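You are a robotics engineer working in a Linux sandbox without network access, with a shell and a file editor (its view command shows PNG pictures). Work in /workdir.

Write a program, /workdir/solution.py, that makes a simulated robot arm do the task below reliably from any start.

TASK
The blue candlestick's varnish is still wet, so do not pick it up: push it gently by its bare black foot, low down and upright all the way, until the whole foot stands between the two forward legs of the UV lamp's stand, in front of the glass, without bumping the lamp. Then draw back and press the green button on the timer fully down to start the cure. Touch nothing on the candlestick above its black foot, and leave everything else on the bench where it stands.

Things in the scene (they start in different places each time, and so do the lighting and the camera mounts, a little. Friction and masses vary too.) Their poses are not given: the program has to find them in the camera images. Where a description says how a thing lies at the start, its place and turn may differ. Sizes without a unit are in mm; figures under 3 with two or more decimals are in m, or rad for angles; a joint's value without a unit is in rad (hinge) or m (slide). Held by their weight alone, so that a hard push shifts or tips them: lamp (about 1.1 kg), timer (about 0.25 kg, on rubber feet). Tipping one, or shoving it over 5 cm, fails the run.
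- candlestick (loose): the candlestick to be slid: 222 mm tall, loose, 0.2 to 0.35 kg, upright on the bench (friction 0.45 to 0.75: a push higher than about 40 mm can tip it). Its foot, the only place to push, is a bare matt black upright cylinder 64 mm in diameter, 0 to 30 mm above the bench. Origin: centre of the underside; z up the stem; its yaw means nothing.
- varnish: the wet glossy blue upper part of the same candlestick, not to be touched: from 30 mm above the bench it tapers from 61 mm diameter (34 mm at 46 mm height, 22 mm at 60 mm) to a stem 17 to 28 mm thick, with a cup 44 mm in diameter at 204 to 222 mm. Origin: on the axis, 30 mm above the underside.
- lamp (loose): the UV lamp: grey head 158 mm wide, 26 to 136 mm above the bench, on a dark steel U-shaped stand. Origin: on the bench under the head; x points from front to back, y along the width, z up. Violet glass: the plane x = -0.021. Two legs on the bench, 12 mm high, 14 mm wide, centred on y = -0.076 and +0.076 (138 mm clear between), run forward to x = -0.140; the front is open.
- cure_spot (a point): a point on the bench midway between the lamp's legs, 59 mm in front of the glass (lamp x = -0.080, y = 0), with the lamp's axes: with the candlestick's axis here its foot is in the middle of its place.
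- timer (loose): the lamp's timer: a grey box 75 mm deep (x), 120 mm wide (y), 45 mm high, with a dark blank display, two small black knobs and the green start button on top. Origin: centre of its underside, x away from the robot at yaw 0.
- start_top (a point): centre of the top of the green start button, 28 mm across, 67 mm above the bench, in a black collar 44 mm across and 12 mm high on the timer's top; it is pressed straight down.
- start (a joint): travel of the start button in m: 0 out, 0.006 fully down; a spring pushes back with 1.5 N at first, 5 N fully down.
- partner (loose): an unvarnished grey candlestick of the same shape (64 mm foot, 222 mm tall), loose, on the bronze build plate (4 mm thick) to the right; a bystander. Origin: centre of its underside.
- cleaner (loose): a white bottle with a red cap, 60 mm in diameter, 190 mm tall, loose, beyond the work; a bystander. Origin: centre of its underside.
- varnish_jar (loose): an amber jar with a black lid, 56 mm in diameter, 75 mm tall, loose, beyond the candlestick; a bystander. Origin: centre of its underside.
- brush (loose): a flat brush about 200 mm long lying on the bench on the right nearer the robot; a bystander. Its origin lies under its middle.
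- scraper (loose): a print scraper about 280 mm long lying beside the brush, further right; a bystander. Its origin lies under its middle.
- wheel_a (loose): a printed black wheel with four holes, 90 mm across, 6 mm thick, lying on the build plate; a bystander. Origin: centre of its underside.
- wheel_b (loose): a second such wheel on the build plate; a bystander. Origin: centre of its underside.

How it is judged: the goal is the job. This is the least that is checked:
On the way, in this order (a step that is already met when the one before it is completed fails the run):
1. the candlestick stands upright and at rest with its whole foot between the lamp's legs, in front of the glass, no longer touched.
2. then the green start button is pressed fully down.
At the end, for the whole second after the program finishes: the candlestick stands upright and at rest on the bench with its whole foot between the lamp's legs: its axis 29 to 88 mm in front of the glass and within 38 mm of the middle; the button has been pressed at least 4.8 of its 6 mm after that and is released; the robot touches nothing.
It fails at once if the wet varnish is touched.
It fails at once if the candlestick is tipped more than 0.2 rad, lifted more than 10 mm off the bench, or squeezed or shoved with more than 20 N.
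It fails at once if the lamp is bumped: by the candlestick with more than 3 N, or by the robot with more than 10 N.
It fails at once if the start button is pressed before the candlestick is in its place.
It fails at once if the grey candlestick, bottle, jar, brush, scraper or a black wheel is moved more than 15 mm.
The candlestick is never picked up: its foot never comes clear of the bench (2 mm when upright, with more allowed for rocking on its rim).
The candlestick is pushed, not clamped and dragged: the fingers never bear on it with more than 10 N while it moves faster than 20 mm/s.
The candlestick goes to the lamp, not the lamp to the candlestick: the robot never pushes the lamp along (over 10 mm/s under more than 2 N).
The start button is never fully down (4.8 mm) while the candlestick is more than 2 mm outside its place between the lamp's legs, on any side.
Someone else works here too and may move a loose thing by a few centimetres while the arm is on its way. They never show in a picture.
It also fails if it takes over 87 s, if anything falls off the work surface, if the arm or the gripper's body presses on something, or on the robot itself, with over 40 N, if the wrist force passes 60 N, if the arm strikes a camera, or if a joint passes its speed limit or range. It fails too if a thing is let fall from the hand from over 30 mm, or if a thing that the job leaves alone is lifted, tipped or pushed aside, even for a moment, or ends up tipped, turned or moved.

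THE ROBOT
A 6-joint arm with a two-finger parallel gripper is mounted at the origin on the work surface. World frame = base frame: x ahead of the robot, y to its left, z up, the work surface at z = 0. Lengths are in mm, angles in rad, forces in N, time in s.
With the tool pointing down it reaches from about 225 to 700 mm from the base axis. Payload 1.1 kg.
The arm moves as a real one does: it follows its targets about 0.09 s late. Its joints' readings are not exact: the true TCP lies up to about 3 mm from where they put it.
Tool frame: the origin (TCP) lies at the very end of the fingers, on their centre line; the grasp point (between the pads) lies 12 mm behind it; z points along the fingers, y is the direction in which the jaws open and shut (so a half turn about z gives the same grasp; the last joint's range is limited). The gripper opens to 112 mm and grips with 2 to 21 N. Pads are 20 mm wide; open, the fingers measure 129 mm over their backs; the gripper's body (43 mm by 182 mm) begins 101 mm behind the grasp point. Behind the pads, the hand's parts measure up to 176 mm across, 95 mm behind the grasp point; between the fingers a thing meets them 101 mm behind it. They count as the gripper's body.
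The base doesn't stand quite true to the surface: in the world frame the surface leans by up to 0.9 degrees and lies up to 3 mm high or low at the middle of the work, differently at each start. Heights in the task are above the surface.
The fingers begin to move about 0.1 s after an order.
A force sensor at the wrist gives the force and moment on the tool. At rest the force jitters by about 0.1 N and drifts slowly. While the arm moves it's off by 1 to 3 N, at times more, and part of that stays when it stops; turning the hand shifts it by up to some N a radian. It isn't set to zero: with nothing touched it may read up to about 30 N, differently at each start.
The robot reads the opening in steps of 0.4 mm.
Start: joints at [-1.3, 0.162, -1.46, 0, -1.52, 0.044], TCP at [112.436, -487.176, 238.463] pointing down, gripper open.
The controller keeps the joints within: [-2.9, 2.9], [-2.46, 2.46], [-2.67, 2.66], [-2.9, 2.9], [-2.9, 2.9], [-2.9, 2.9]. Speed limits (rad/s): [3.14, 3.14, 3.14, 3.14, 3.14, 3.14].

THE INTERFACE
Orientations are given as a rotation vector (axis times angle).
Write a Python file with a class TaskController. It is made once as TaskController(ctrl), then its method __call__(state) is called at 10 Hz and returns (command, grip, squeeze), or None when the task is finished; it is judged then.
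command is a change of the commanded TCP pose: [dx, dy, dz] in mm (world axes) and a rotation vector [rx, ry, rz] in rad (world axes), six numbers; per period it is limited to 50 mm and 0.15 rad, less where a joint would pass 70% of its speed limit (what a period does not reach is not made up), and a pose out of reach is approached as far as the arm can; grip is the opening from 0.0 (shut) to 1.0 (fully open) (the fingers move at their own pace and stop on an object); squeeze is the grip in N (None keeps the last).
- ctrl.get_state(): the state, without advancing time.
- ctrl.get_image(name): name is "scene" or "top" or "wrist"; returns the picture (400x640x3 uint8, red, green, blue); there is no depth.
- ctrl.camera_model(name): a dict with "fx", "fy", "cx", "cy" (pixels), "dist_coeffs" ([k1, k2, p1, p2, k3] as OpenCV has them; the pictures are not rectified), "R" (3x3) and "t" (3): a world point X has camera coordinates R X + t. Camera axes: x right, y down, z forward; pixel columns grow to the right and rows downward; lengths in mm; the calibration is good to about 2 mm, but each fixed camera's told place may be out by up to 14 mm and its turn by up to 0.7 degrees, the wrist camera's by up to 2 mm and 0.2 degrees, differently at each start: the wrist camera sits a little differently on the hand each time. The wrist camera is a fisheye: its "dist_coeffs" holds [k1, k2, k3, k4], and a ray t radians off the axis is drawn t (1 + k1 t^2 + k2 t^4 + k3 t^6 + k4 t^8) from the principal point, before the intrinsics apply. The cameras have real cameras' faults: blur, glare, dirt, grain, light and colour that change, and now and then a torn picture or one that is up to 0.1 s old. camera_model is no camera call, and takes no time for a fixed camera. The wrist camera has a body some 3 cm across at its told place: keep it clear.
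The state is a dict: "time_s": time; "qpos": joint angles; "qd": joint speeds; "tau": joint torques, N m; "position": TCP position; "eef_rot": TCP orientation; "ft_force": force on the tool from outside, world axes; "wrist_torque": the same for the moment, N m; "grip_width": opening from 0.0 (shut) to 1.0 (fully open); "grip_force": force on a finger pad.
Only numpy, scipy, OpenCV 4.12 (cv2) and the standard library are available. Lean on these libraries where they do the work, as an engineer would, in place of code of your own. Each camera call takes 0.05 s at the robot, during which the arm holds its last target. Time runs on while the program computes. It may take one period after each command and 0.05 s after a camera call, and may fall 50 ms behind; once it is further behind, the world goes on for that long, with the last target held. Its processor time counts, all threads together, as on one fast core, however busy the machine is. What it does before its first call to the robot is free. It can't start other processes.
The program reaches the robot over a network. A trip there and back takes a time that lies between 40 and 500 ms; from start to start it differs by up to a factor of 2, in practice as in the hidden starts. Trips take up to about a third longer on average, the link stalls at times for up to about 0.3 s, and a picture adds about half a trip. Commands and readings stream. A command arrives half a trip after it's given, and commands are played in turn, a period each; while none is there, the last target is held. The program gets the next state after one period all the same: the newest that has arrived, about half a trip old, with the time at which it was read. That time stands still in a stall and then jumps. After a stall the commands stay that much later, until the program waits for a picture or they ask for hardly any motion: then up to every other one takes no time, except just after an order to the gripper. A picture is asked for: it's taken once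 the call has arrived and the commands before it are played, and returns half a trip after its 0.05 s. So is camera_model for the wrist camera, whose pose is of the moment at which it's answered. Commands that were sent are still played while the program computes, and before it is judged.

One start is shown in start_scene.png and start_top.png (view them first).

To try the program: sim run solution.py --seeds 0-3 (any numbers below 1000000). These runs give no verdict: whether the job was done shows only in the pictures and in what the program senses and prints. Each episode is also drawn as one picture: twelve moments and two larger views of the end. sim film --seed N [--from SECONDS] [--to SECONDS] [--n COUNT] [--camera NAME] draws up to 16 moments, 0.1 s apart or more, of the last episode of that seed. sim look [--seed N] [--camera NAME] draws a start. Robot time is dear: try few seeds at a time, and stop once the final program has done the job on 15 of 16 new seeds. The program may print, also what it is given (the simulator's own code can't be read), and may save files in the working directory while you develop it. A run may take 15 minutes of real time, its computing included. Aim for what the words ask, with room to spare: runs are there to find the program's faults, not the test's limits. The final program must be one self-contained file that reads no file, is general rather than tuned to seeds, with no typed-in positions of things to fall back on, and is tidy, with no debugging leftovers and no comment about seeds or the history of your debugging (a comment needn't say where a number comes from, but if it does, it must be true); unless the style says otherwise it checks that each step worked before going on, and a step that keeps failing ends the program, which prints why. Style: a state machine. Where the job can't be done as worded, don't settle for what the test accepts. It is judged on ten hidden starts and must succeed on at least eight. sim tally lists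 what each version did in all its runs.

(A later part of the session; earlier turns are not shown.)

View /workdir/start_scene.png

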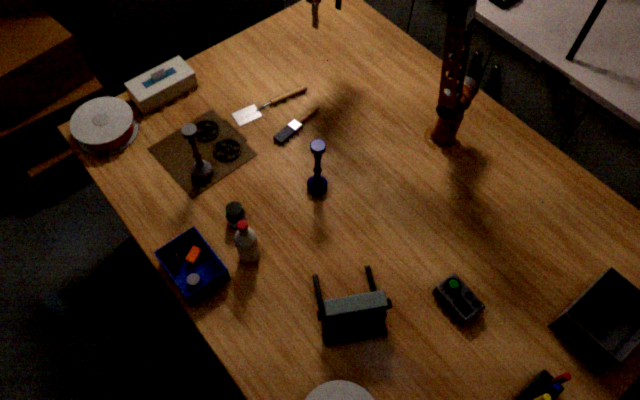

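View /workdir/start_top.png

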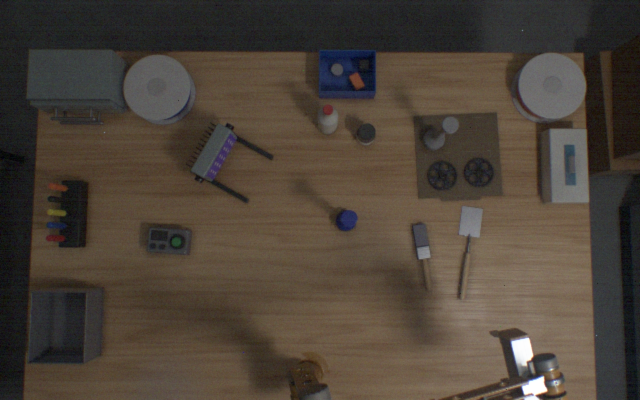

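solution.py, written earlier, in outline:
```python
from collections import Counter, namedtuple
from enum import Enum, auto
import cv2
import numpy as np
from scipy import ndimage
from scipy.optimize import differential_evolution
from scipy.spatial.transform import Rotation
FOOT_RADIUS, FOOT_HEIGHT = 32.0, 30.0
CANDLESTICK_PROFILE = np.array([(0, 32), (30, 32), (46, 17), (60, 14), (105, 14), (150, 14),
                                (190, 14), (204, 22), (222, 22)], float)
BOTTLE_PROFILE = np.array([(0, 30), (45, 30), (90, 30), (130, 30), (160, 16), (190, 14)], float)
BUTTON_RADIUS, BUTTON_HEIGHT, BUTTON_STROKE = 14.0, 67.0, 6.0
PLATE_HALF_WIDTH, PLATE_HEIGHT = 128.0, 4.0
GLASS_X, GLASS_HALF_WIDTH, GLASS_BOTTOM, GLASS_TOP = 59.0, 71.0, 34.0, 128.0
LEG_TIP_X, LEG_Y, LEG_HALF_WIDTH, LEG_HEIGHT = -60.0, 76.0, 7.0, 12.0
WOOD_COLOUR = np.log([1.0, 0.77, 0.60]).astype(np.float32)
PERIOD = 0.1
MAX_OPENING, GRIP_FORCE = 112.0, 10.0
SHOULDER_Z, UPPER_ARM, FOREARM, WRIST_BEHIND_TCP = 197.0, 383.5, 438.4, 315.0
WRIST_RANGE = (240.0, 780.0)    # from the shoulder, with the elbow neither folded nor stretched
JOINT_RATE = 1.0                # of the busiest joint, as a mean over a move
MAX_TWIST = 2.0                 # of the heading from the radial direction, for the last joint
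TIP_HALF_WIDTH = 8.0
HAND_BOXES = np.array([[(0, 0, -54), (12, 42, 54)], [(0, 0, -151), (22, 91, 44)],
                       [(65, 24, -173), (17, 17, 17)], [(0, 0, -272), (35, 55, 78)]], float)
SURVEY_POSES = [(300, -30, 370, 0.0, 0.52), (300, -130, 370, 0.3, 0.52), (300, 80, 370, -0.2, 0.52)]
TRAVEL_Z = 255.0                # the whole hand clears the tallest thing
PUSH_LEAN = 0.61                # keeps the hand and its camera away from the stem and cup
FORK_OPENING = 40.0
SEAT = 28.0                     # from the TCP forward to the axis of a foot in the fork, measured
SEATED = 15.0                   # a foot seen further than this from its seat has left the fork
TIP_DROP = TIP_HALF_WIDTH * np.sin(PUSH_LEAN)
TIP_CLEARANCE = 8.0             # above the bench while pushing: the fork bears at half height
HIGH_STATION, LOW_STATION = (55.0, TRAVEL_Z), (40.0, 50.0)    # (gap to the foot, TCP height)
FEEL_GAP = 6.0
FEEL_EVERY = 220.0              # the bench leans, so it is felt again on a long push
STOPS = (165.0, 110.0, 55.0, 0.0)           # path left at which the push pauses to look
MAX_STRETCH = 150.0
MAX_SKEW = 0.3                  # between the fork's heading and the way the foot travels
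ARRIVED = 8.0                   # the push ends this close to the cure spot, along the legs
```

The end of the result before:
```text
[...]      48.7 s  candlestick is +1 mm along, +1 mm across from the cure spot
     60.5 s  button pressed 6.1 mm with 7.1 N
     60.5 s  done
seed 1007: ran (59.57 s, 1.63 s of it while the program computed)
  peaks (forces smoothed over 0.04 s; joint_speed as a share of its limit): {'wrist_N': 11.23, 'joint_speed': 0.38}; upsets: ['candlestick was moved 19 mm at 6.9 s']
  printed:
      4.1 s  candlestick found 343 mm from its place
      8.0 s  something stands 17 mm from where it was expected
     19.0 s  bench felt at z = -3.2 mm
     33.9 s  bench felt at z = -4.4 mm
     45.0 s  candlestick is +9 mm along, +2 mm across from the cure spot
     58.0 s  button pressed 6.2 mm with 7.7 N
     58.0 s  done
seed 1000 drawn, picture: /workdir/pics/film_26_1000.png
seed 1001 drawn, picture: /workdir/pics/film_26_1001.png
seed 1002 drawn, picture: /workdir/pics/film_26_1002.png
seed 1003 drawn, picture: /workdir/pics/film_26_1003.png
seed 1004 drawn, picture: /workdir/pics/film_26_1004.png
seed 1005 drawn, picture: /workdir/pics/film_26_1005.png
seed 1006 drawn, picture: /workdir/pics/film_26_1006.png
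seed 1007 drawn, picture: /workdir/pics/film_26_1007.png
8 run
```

```bash
cd /workdir; cat > dev/sheet.py <<'E'
import sys,glob,cv2,numpy as np
o=[]
for s in sys.argv[1:]:
    im=cv2.imread(sorted(glob.glob(f'pics/film_*_{s}.png'))[-1])
    a=cv2.resize(im[30:225,20:290],(374,270)); b=cv2.resize(im[480:675,920:1190],(374,270)); t=cv2.resize(im[770:1040,690:1170],(480,270)); w=cv2.resize(im[675:1000,100:600],(415,270))
    r=np.hstack([a,b,t,w]); cv2.putText(r,s,(5,260),0,.8,(255,255,255),2); o.append(r)
cv2.imwrite('m.png',np.vstack(o))
E
python3 dev/sheet.py $(seq 1000 1007); sim film --seed 1007 --from 37 --to 46 --n 12 --camera wrist; sim film --seed 1003 --from 13 --to 21 --n 12 --camera wrist
```

View /workdir/m.png

```text
picture: /workdir/pics/part_1_1007.png
picture: /workdir/pics/part_2_1003.png
```

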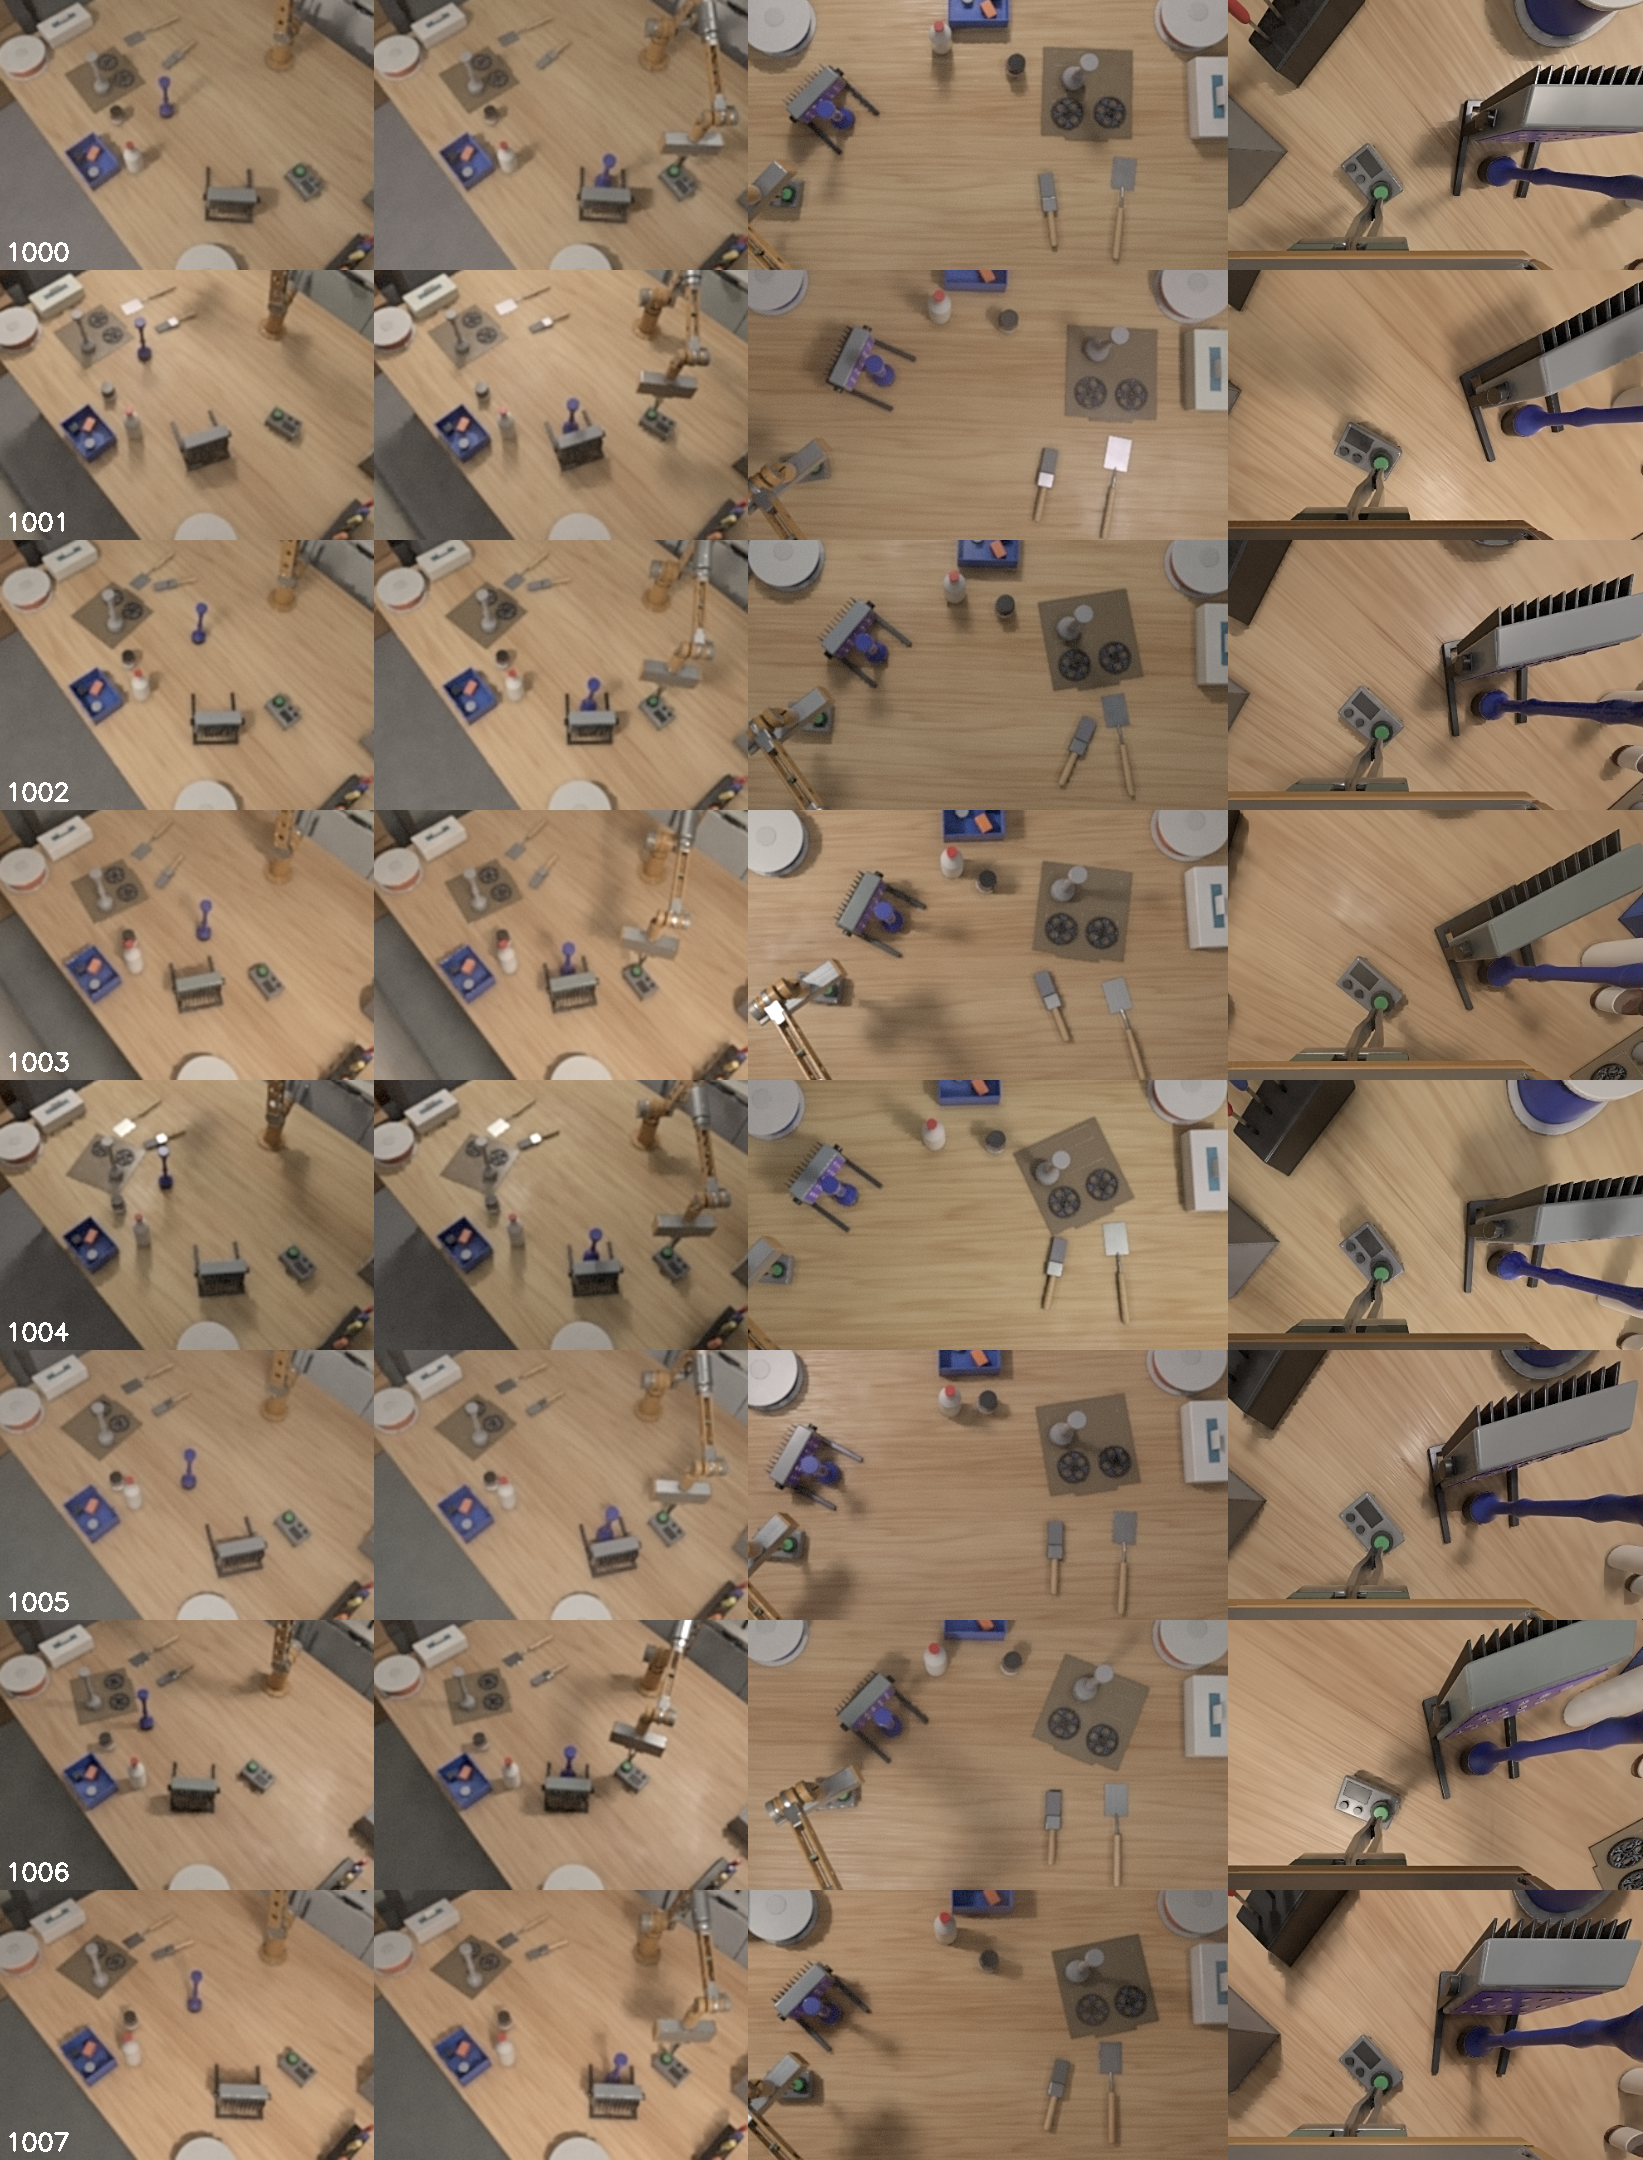

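View /workdir/pics/part_1_1007.png

View /workdir/pics/part_2_1003.png

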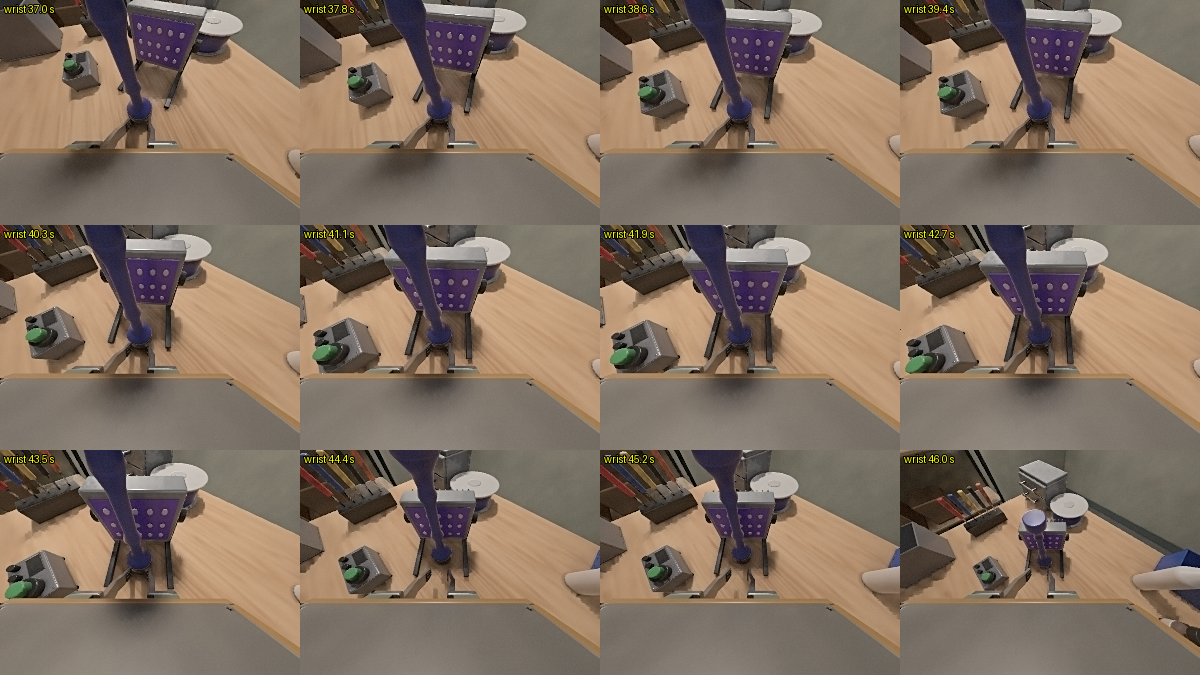

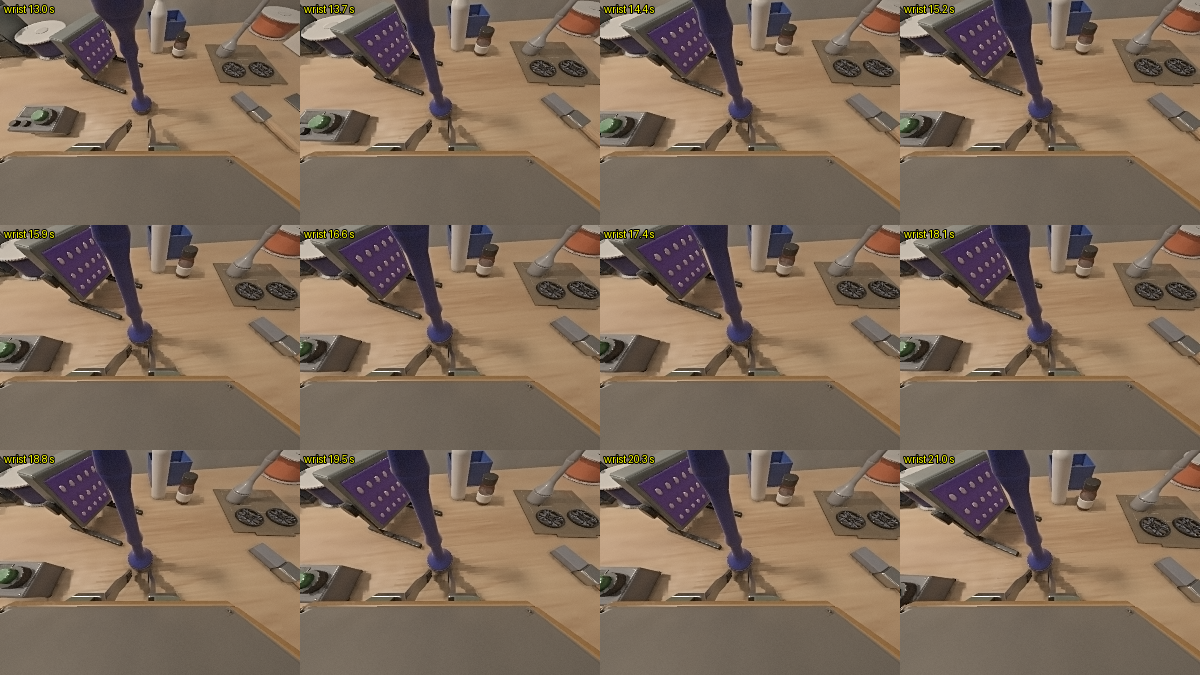

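```bash
cd /workdir; sim run solution.py --seeds 1008-1015; python3 dev/sheet.py $(seq 1008 1015)
```

View /workdir/m.png

```text
seed 1008: ran (45.95 s, 1.05 s of it while the program computed)
  peaks (forces smoothed over 0.04 s; joint_speed as a share of its limit): {'wrist_N': 10.56, 'joint_speed': 0.46}; upsets: ['candlestick was moved 19 mm at 5.6 s']
  printed:
      3.9 s  candlestick found 196 mm from its place
      6.1 s  something stands 17 mm from where it was expected
     15.5 s  bench felt at z = 0.4 mm
     28.4 s  candlestick is -1 mm along, +1 mm across from the cure spot
     44.5 s  button pressed 6.2 mm with 8.0 N
     44.5 s  done
seed 1009: ran (63.48 s, 1.33 s of it while the program computed)
  peaks (forces smoothed over 0.04 s; joint_speed as a share of its limit): {'wrist_N': 10.08, 'joint_speed': 0.38}; upsets: ['candlestick was moved 32 mm at 8.7 s']
  printed:
      4.1 s  candlestick found 361 mm from its place
     10.7 s  something stands 30 mm from where it was expected
     11.4 s  LOWER failed: the candlestick was moved
     23.9 s  bench felt at z = -3.3 mm
     37.9 s  bench felt at z = -0.9 mm
     50.1 s  candlestick is +1 mm along, +2 mm across from the cure spot
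     62.0 s  button pressed 6.3 mm with 7.2 N
     62.0 s  done
seed 1010: ran (53.68 s, 1.68 s of it while the program computed)
  peaks (forces smoothed over 0.04 s; joint_speed as a share of its limit): {'wrist_N': 8.92, 'joint_speed': 0.43}
  printed:
      3.9 s  candlestick found 356 mm from its place
     15.7 s  bench felt at z = -0.4 mm
     30.9 s  bench felt at z = 0.8 mm
     40.2 s  candlestick is -0 mm along, -1 mm across from the cure spot
     52.3 s  button pressed 6.2 mm with 7.5 N
     52.3 s  done
seed 1011: ran (53.66 s, 1.43 s of it while the program computed)
  peaks (forces smoothed over 0.04 s; joint_speed as a share of its limit): {'wrist_N': 9.71, 'joint_speed': 0.38}; upsets: ['candlestick was moved 32 mm at 9.5 s']
  printed:
      4.0 s  candlestick found 281 mm from its place
     11.2 s  something stands 33 mm from where it was expected
     11.9 s  LOWER failed: the candlestick was moved
     23.8 s  bench felt at z = -0.8 mm
     40.8 s  candlestick is -0 mm along, +1 mm across from the cure spot
     52.1 s  button pressed 6.2 mm with 7.3 N
     52.1 s  done
seed 1012: ran (43.22 s, 0.9 s of it while the program computed)
  peaks (forces smoothed over 0.04 s; joint_speed as a share of its limit): {'wrist_N': 11.4, 'joint_speed': 0.45}
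  printed:
      3.9 s  candlestick found 244 mm from its place
     14.3 s  bench felt at z = 2.2 mm
     28.4 s  candlestick is -2 mm along, +1 mm across from the cure spot
     41.7 s  button pressed 6.4 mm with 7.9 N
     41.7 s  done
seed 1013: ran (63.73 s, 1.3 s of it while the program computed)
  peaks (forces smoothed over 0.04 s; joint_speed as a share of its limit): {'wrist_N': 14.02, 'joint_speed': 0.46}; upsets: ['candlestick was moved 30 mm at 8.6 s']
  printed:
      4.0 s  candlestick found 429 mm from its place
     10.3 s  something stands 29 mm from where it was expected
     10.9 s  LOWER failed: the candlestick was moved
     23.9 s  bench felt at z = -4.8 mm
     38.1 s  bench felt at z = -3.2 mm
     50.2 s  candlestick is +1 mm along, +1 mm across from the cure spot
     62.2 s  button pressed 6.2 mm with 8.1 N
     62.2 s  done
seed 1014: ran (57.35 s, 1.02 s of it while the program computed)
  peaks (forces smoothed over 0.04 s; joint_speed as a share of its limit): {'wrist_N': 11.55, 'joint_speed': 0.46}
  printed:
      4.1 s  candlestick found 369 mm from its place
     16.7 s  bench felt at z = -2.1 mm
     32.4 s  bench felt at z = -3.3 mm
     42.4 s  candlestick is -0 mm along, +1 mm across from the cure spot
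     55.8 s  button pressed 6.2 mm with 7.1 N
     55.8 s  done
seed 1015: ran (62.17 s, 1.52 s of it while the program computed)
  peaks (forces smoothed over 0.04 s; joint_speed as a share of its limit): {'wrist_N': 10.78, 'joint_speed': 0.46}; upsets: ['candlestick was moved 29 mm at 8.6 s']
  printed:
      4.1 s  candlestick found 411 mm from its place
     10.5 s  something stands 28 mm from where it was expected
     11.1 s  LOWER failed: the candlestick was moved
     23.2 s  bench felt at z = -2.8 mm
     37.2 s  bench felt at z = -0.3 mm
     48.8 s  candlestick is +1 mm along, -1 mm across from the cure spot
     60.7 s  button pressed 6.2 mm with 7.8 N
     60.7 s  done
seed 1008 drawn, picture: /workdir/pics/film_34_1008.png
seed 1009 drawn, picture: /workdir/pics/film_34_1009.png
seed 1010 drawn, picture: /workdir/pics/film_34_1010.png
seed 1011 drawn, picture: /workdir/pics/film_34_1011.png
seed 1012 drawn, picture: /workdir/pics/film_34_1012.png
seed 1013 drawn, picture: /workdir/pics/film_34_1013.png
seed 1014 drawn, picture: /workdir/pics/film_34_1014.png
seed 1015 drawn, picture: /workdir/pics/film_34_1015.png
8 run
```

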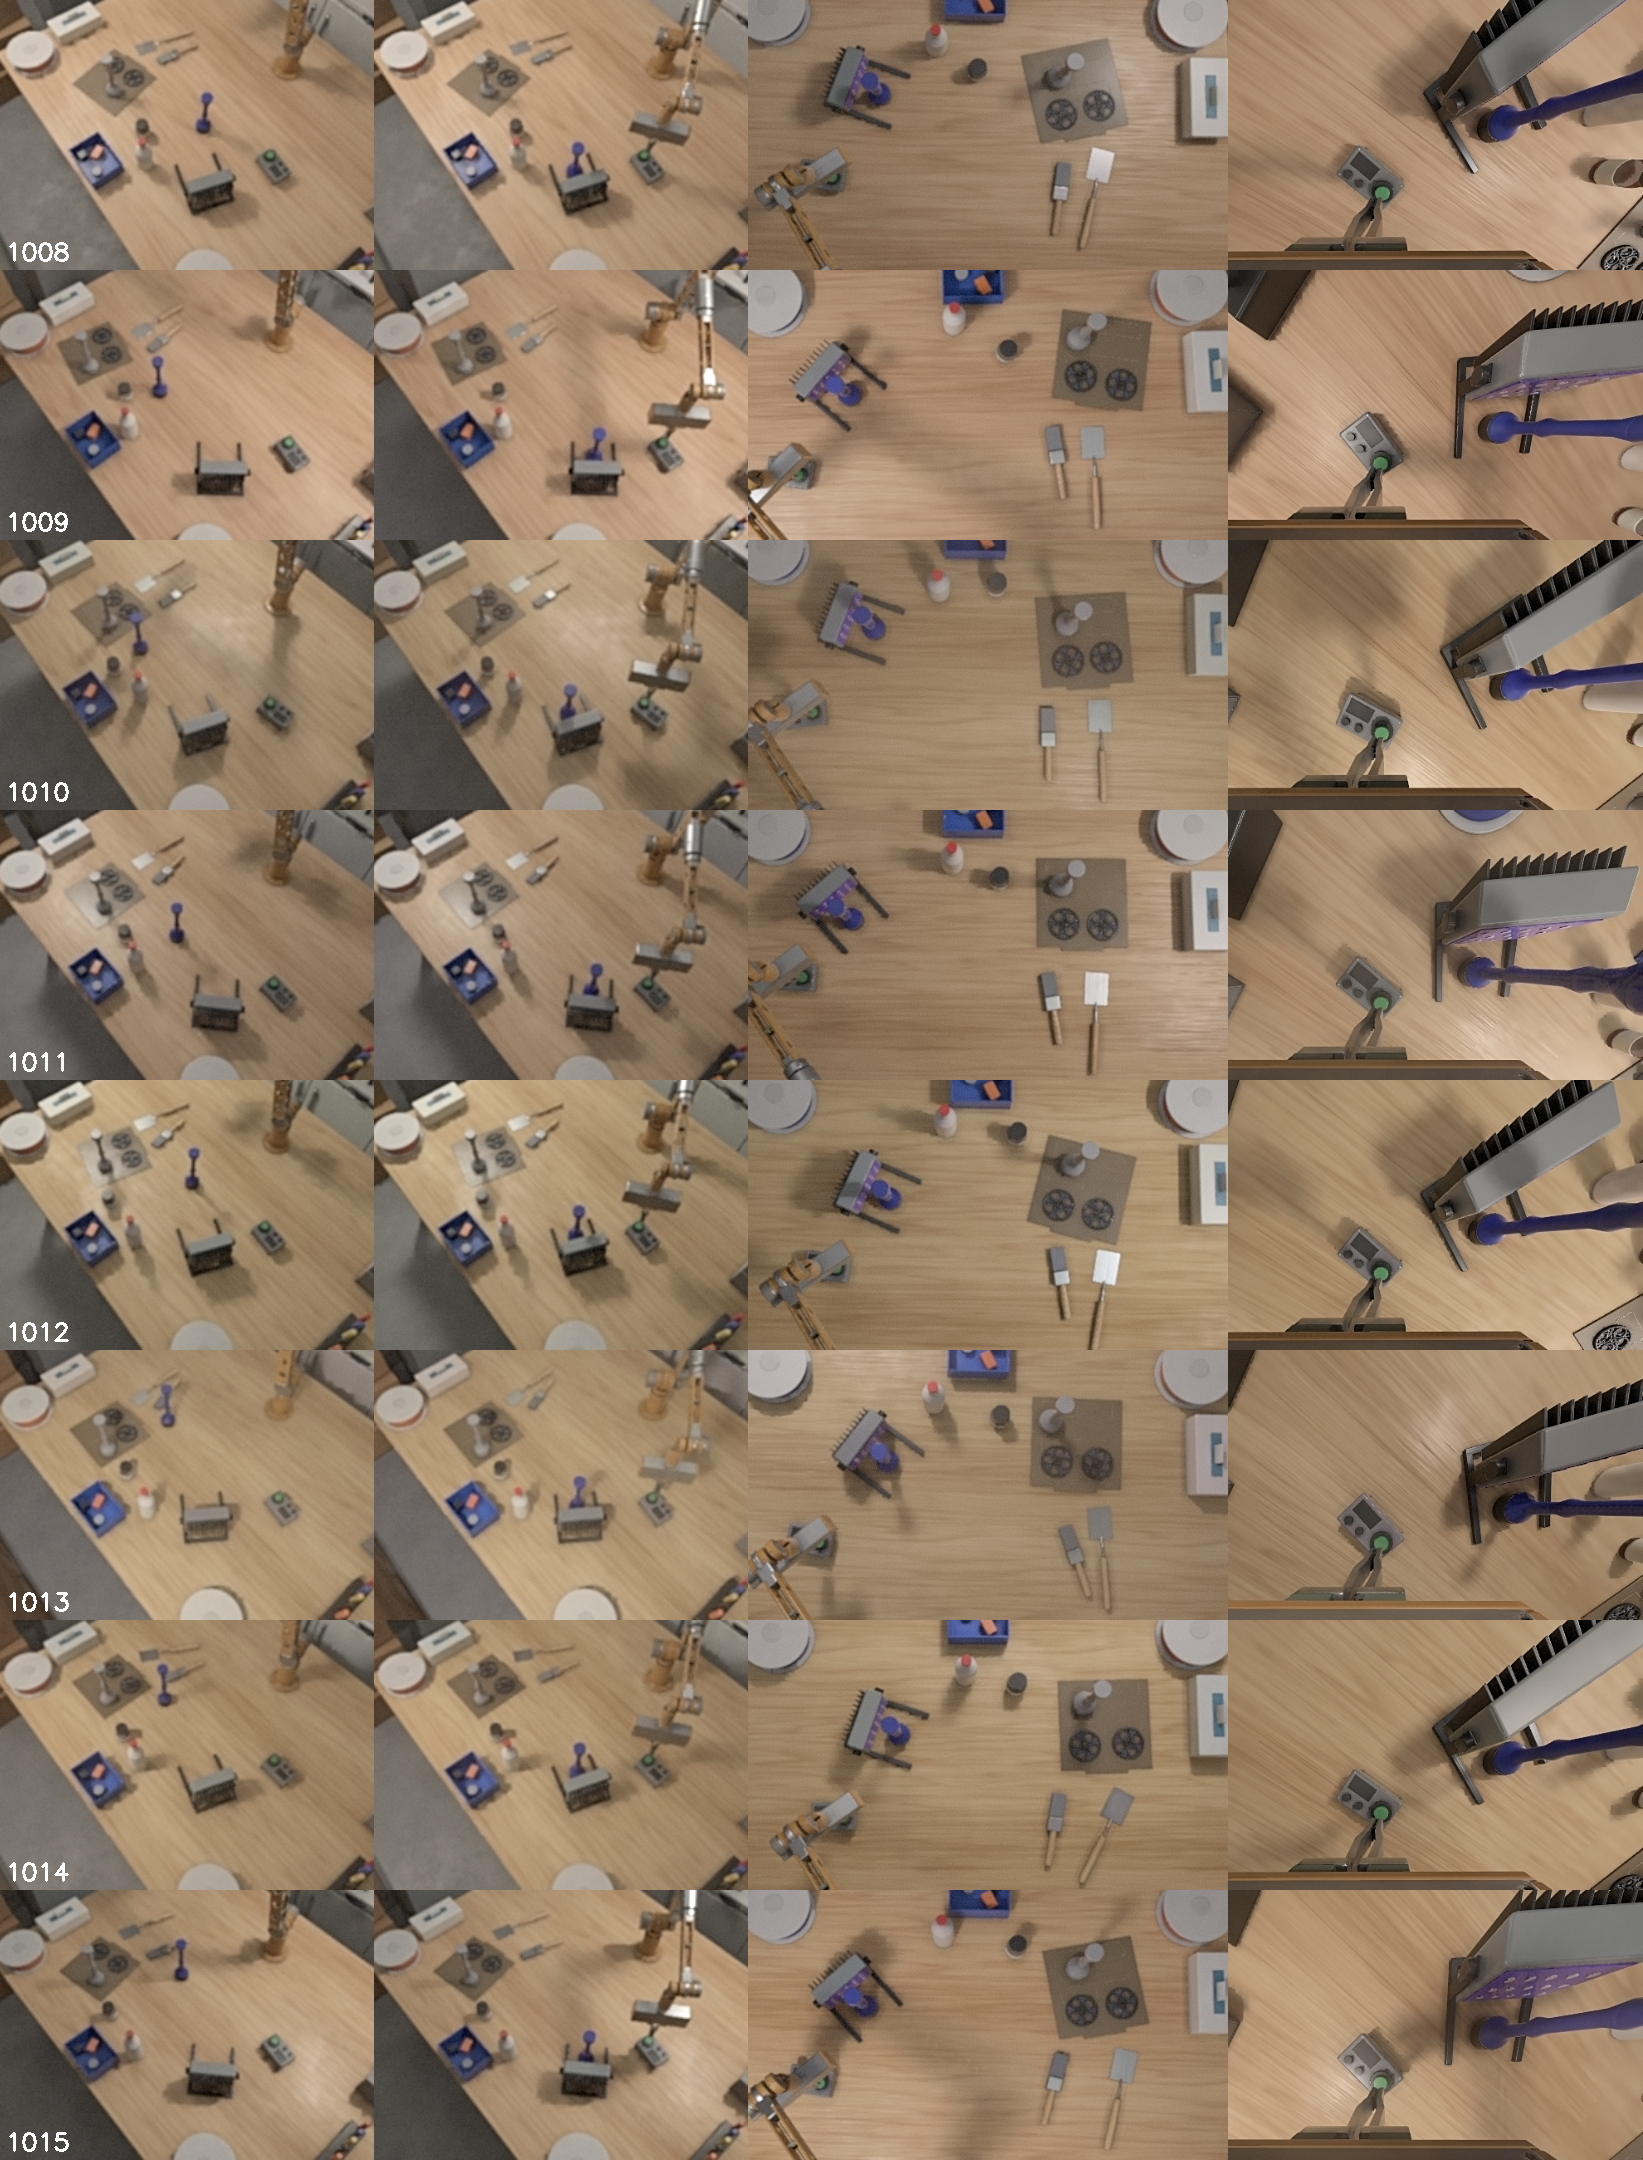

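```bash
cd /workdir; cp $(sim film --seed 1013 --from 8 --to 27 --n 16 --camera wrist | grep -o '/workdir.*png') m.png; sim tally; grep -n -i -E "seed|debug|open\(|pickle" solution.py; wc -l solution.py
```

View /workdir/m.png

```text
version 1, dev/probe1.py: 1 runs, on seeds 0; peak wrist force 1 N, highest fall 0 mm, largest shift of a thing to be left alone 0 mm
version 2, dev/probe2.py: 2 runs, on seeds 15-16; peak wrist force 14 N, highest fall 0 mm, largest shift of a thing to be left alone 0 mm
version 3, dev/probe2.py: 6 runs, on seeds 8,11,14,32,37-38; peak wrist force 2 N, highest fall 0 mm, largest shift of a thing to be left alone 0 mm
version 4, dev/dbg.py: 1 runs, on seeds 0; peak wrist force 12 N, highest fall 0 mm, largest shift of a thing to be left alone 0 mm
version 5, dev/dbg.py: 4 runs, on seeds 15,24,30,38; peak wrist force 22 N, highest fall 0 mm, largest shift of a thing to be left alone 17 mm
version 6, dev/dbg.py: 4 runs, on seeds 15,24,30,38; peak wrist force 15 N, highest fall 0 mm, largest shift of a thing to be left alone 5 mm
version 7, solution.py as it stands: 16 runs, on seeds 1000-1015; peak wrist force 20 N, highest fall 0 mm, largest shift of a thing to be left alone 0 mm
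871 solution.py
```

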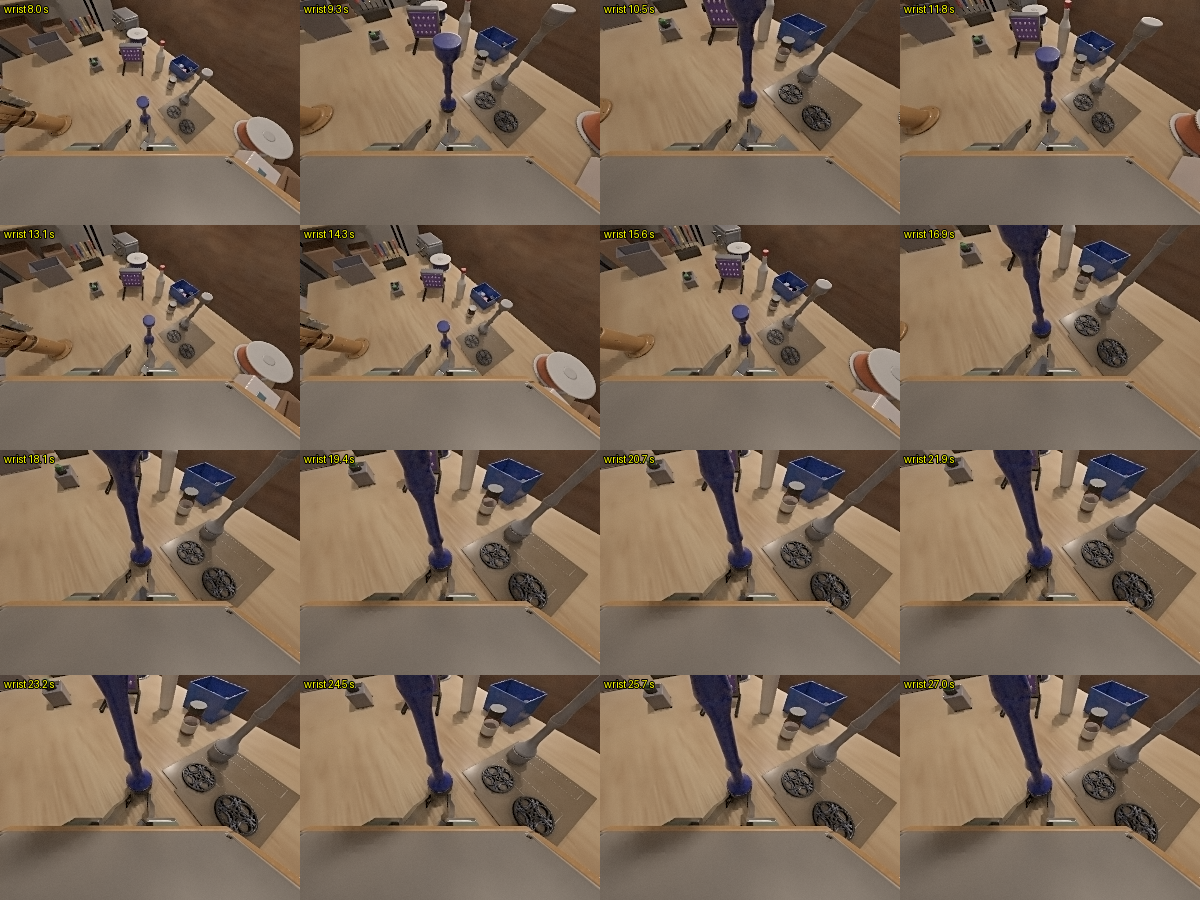

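```bash
cd /workdir; cat > dev/a6.py <<'E'
import sys,pickle; sys.path.insert(0,'.')
from solution import *
L=pickle.load(open('dev/d/r_1799221302426.pkl','rb')); cam=WristCamera.__new__(WristCamera); cam.__dict__=L['cam']
o=[]
for k in (1,2,3,4):
    im,st,bz=L['shots'][k]; v=View(im,cam,st,-6.8); g=grid(np.arange(500,260,-.5),np.arange(-210,-400,-.5),[5.])[:,:,0]
    c=np.ascontiguousarray(v.sample(im,v.project(g))[...,::-1])
    for x in range(0,380,40): cv2.line(c,(x,0),(x,480),(0,255,0))
    o.append(c)
cv2.imwrite('m.png',np.hstack(o))
E
python3 dev/a6.py
```

View /workdir/m.png

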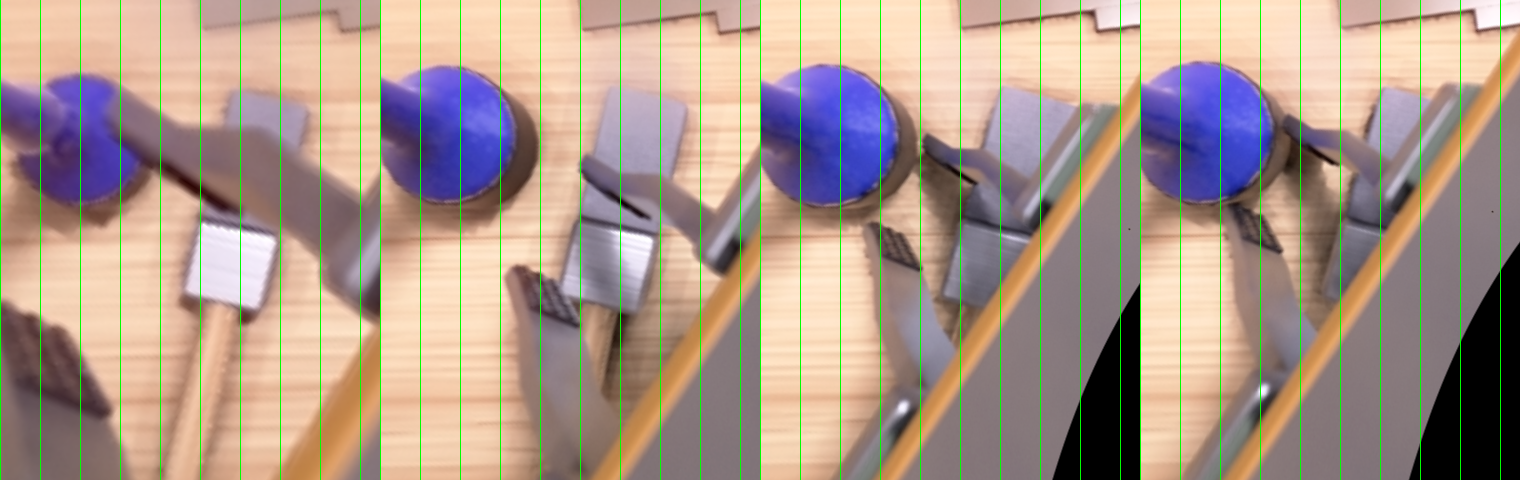

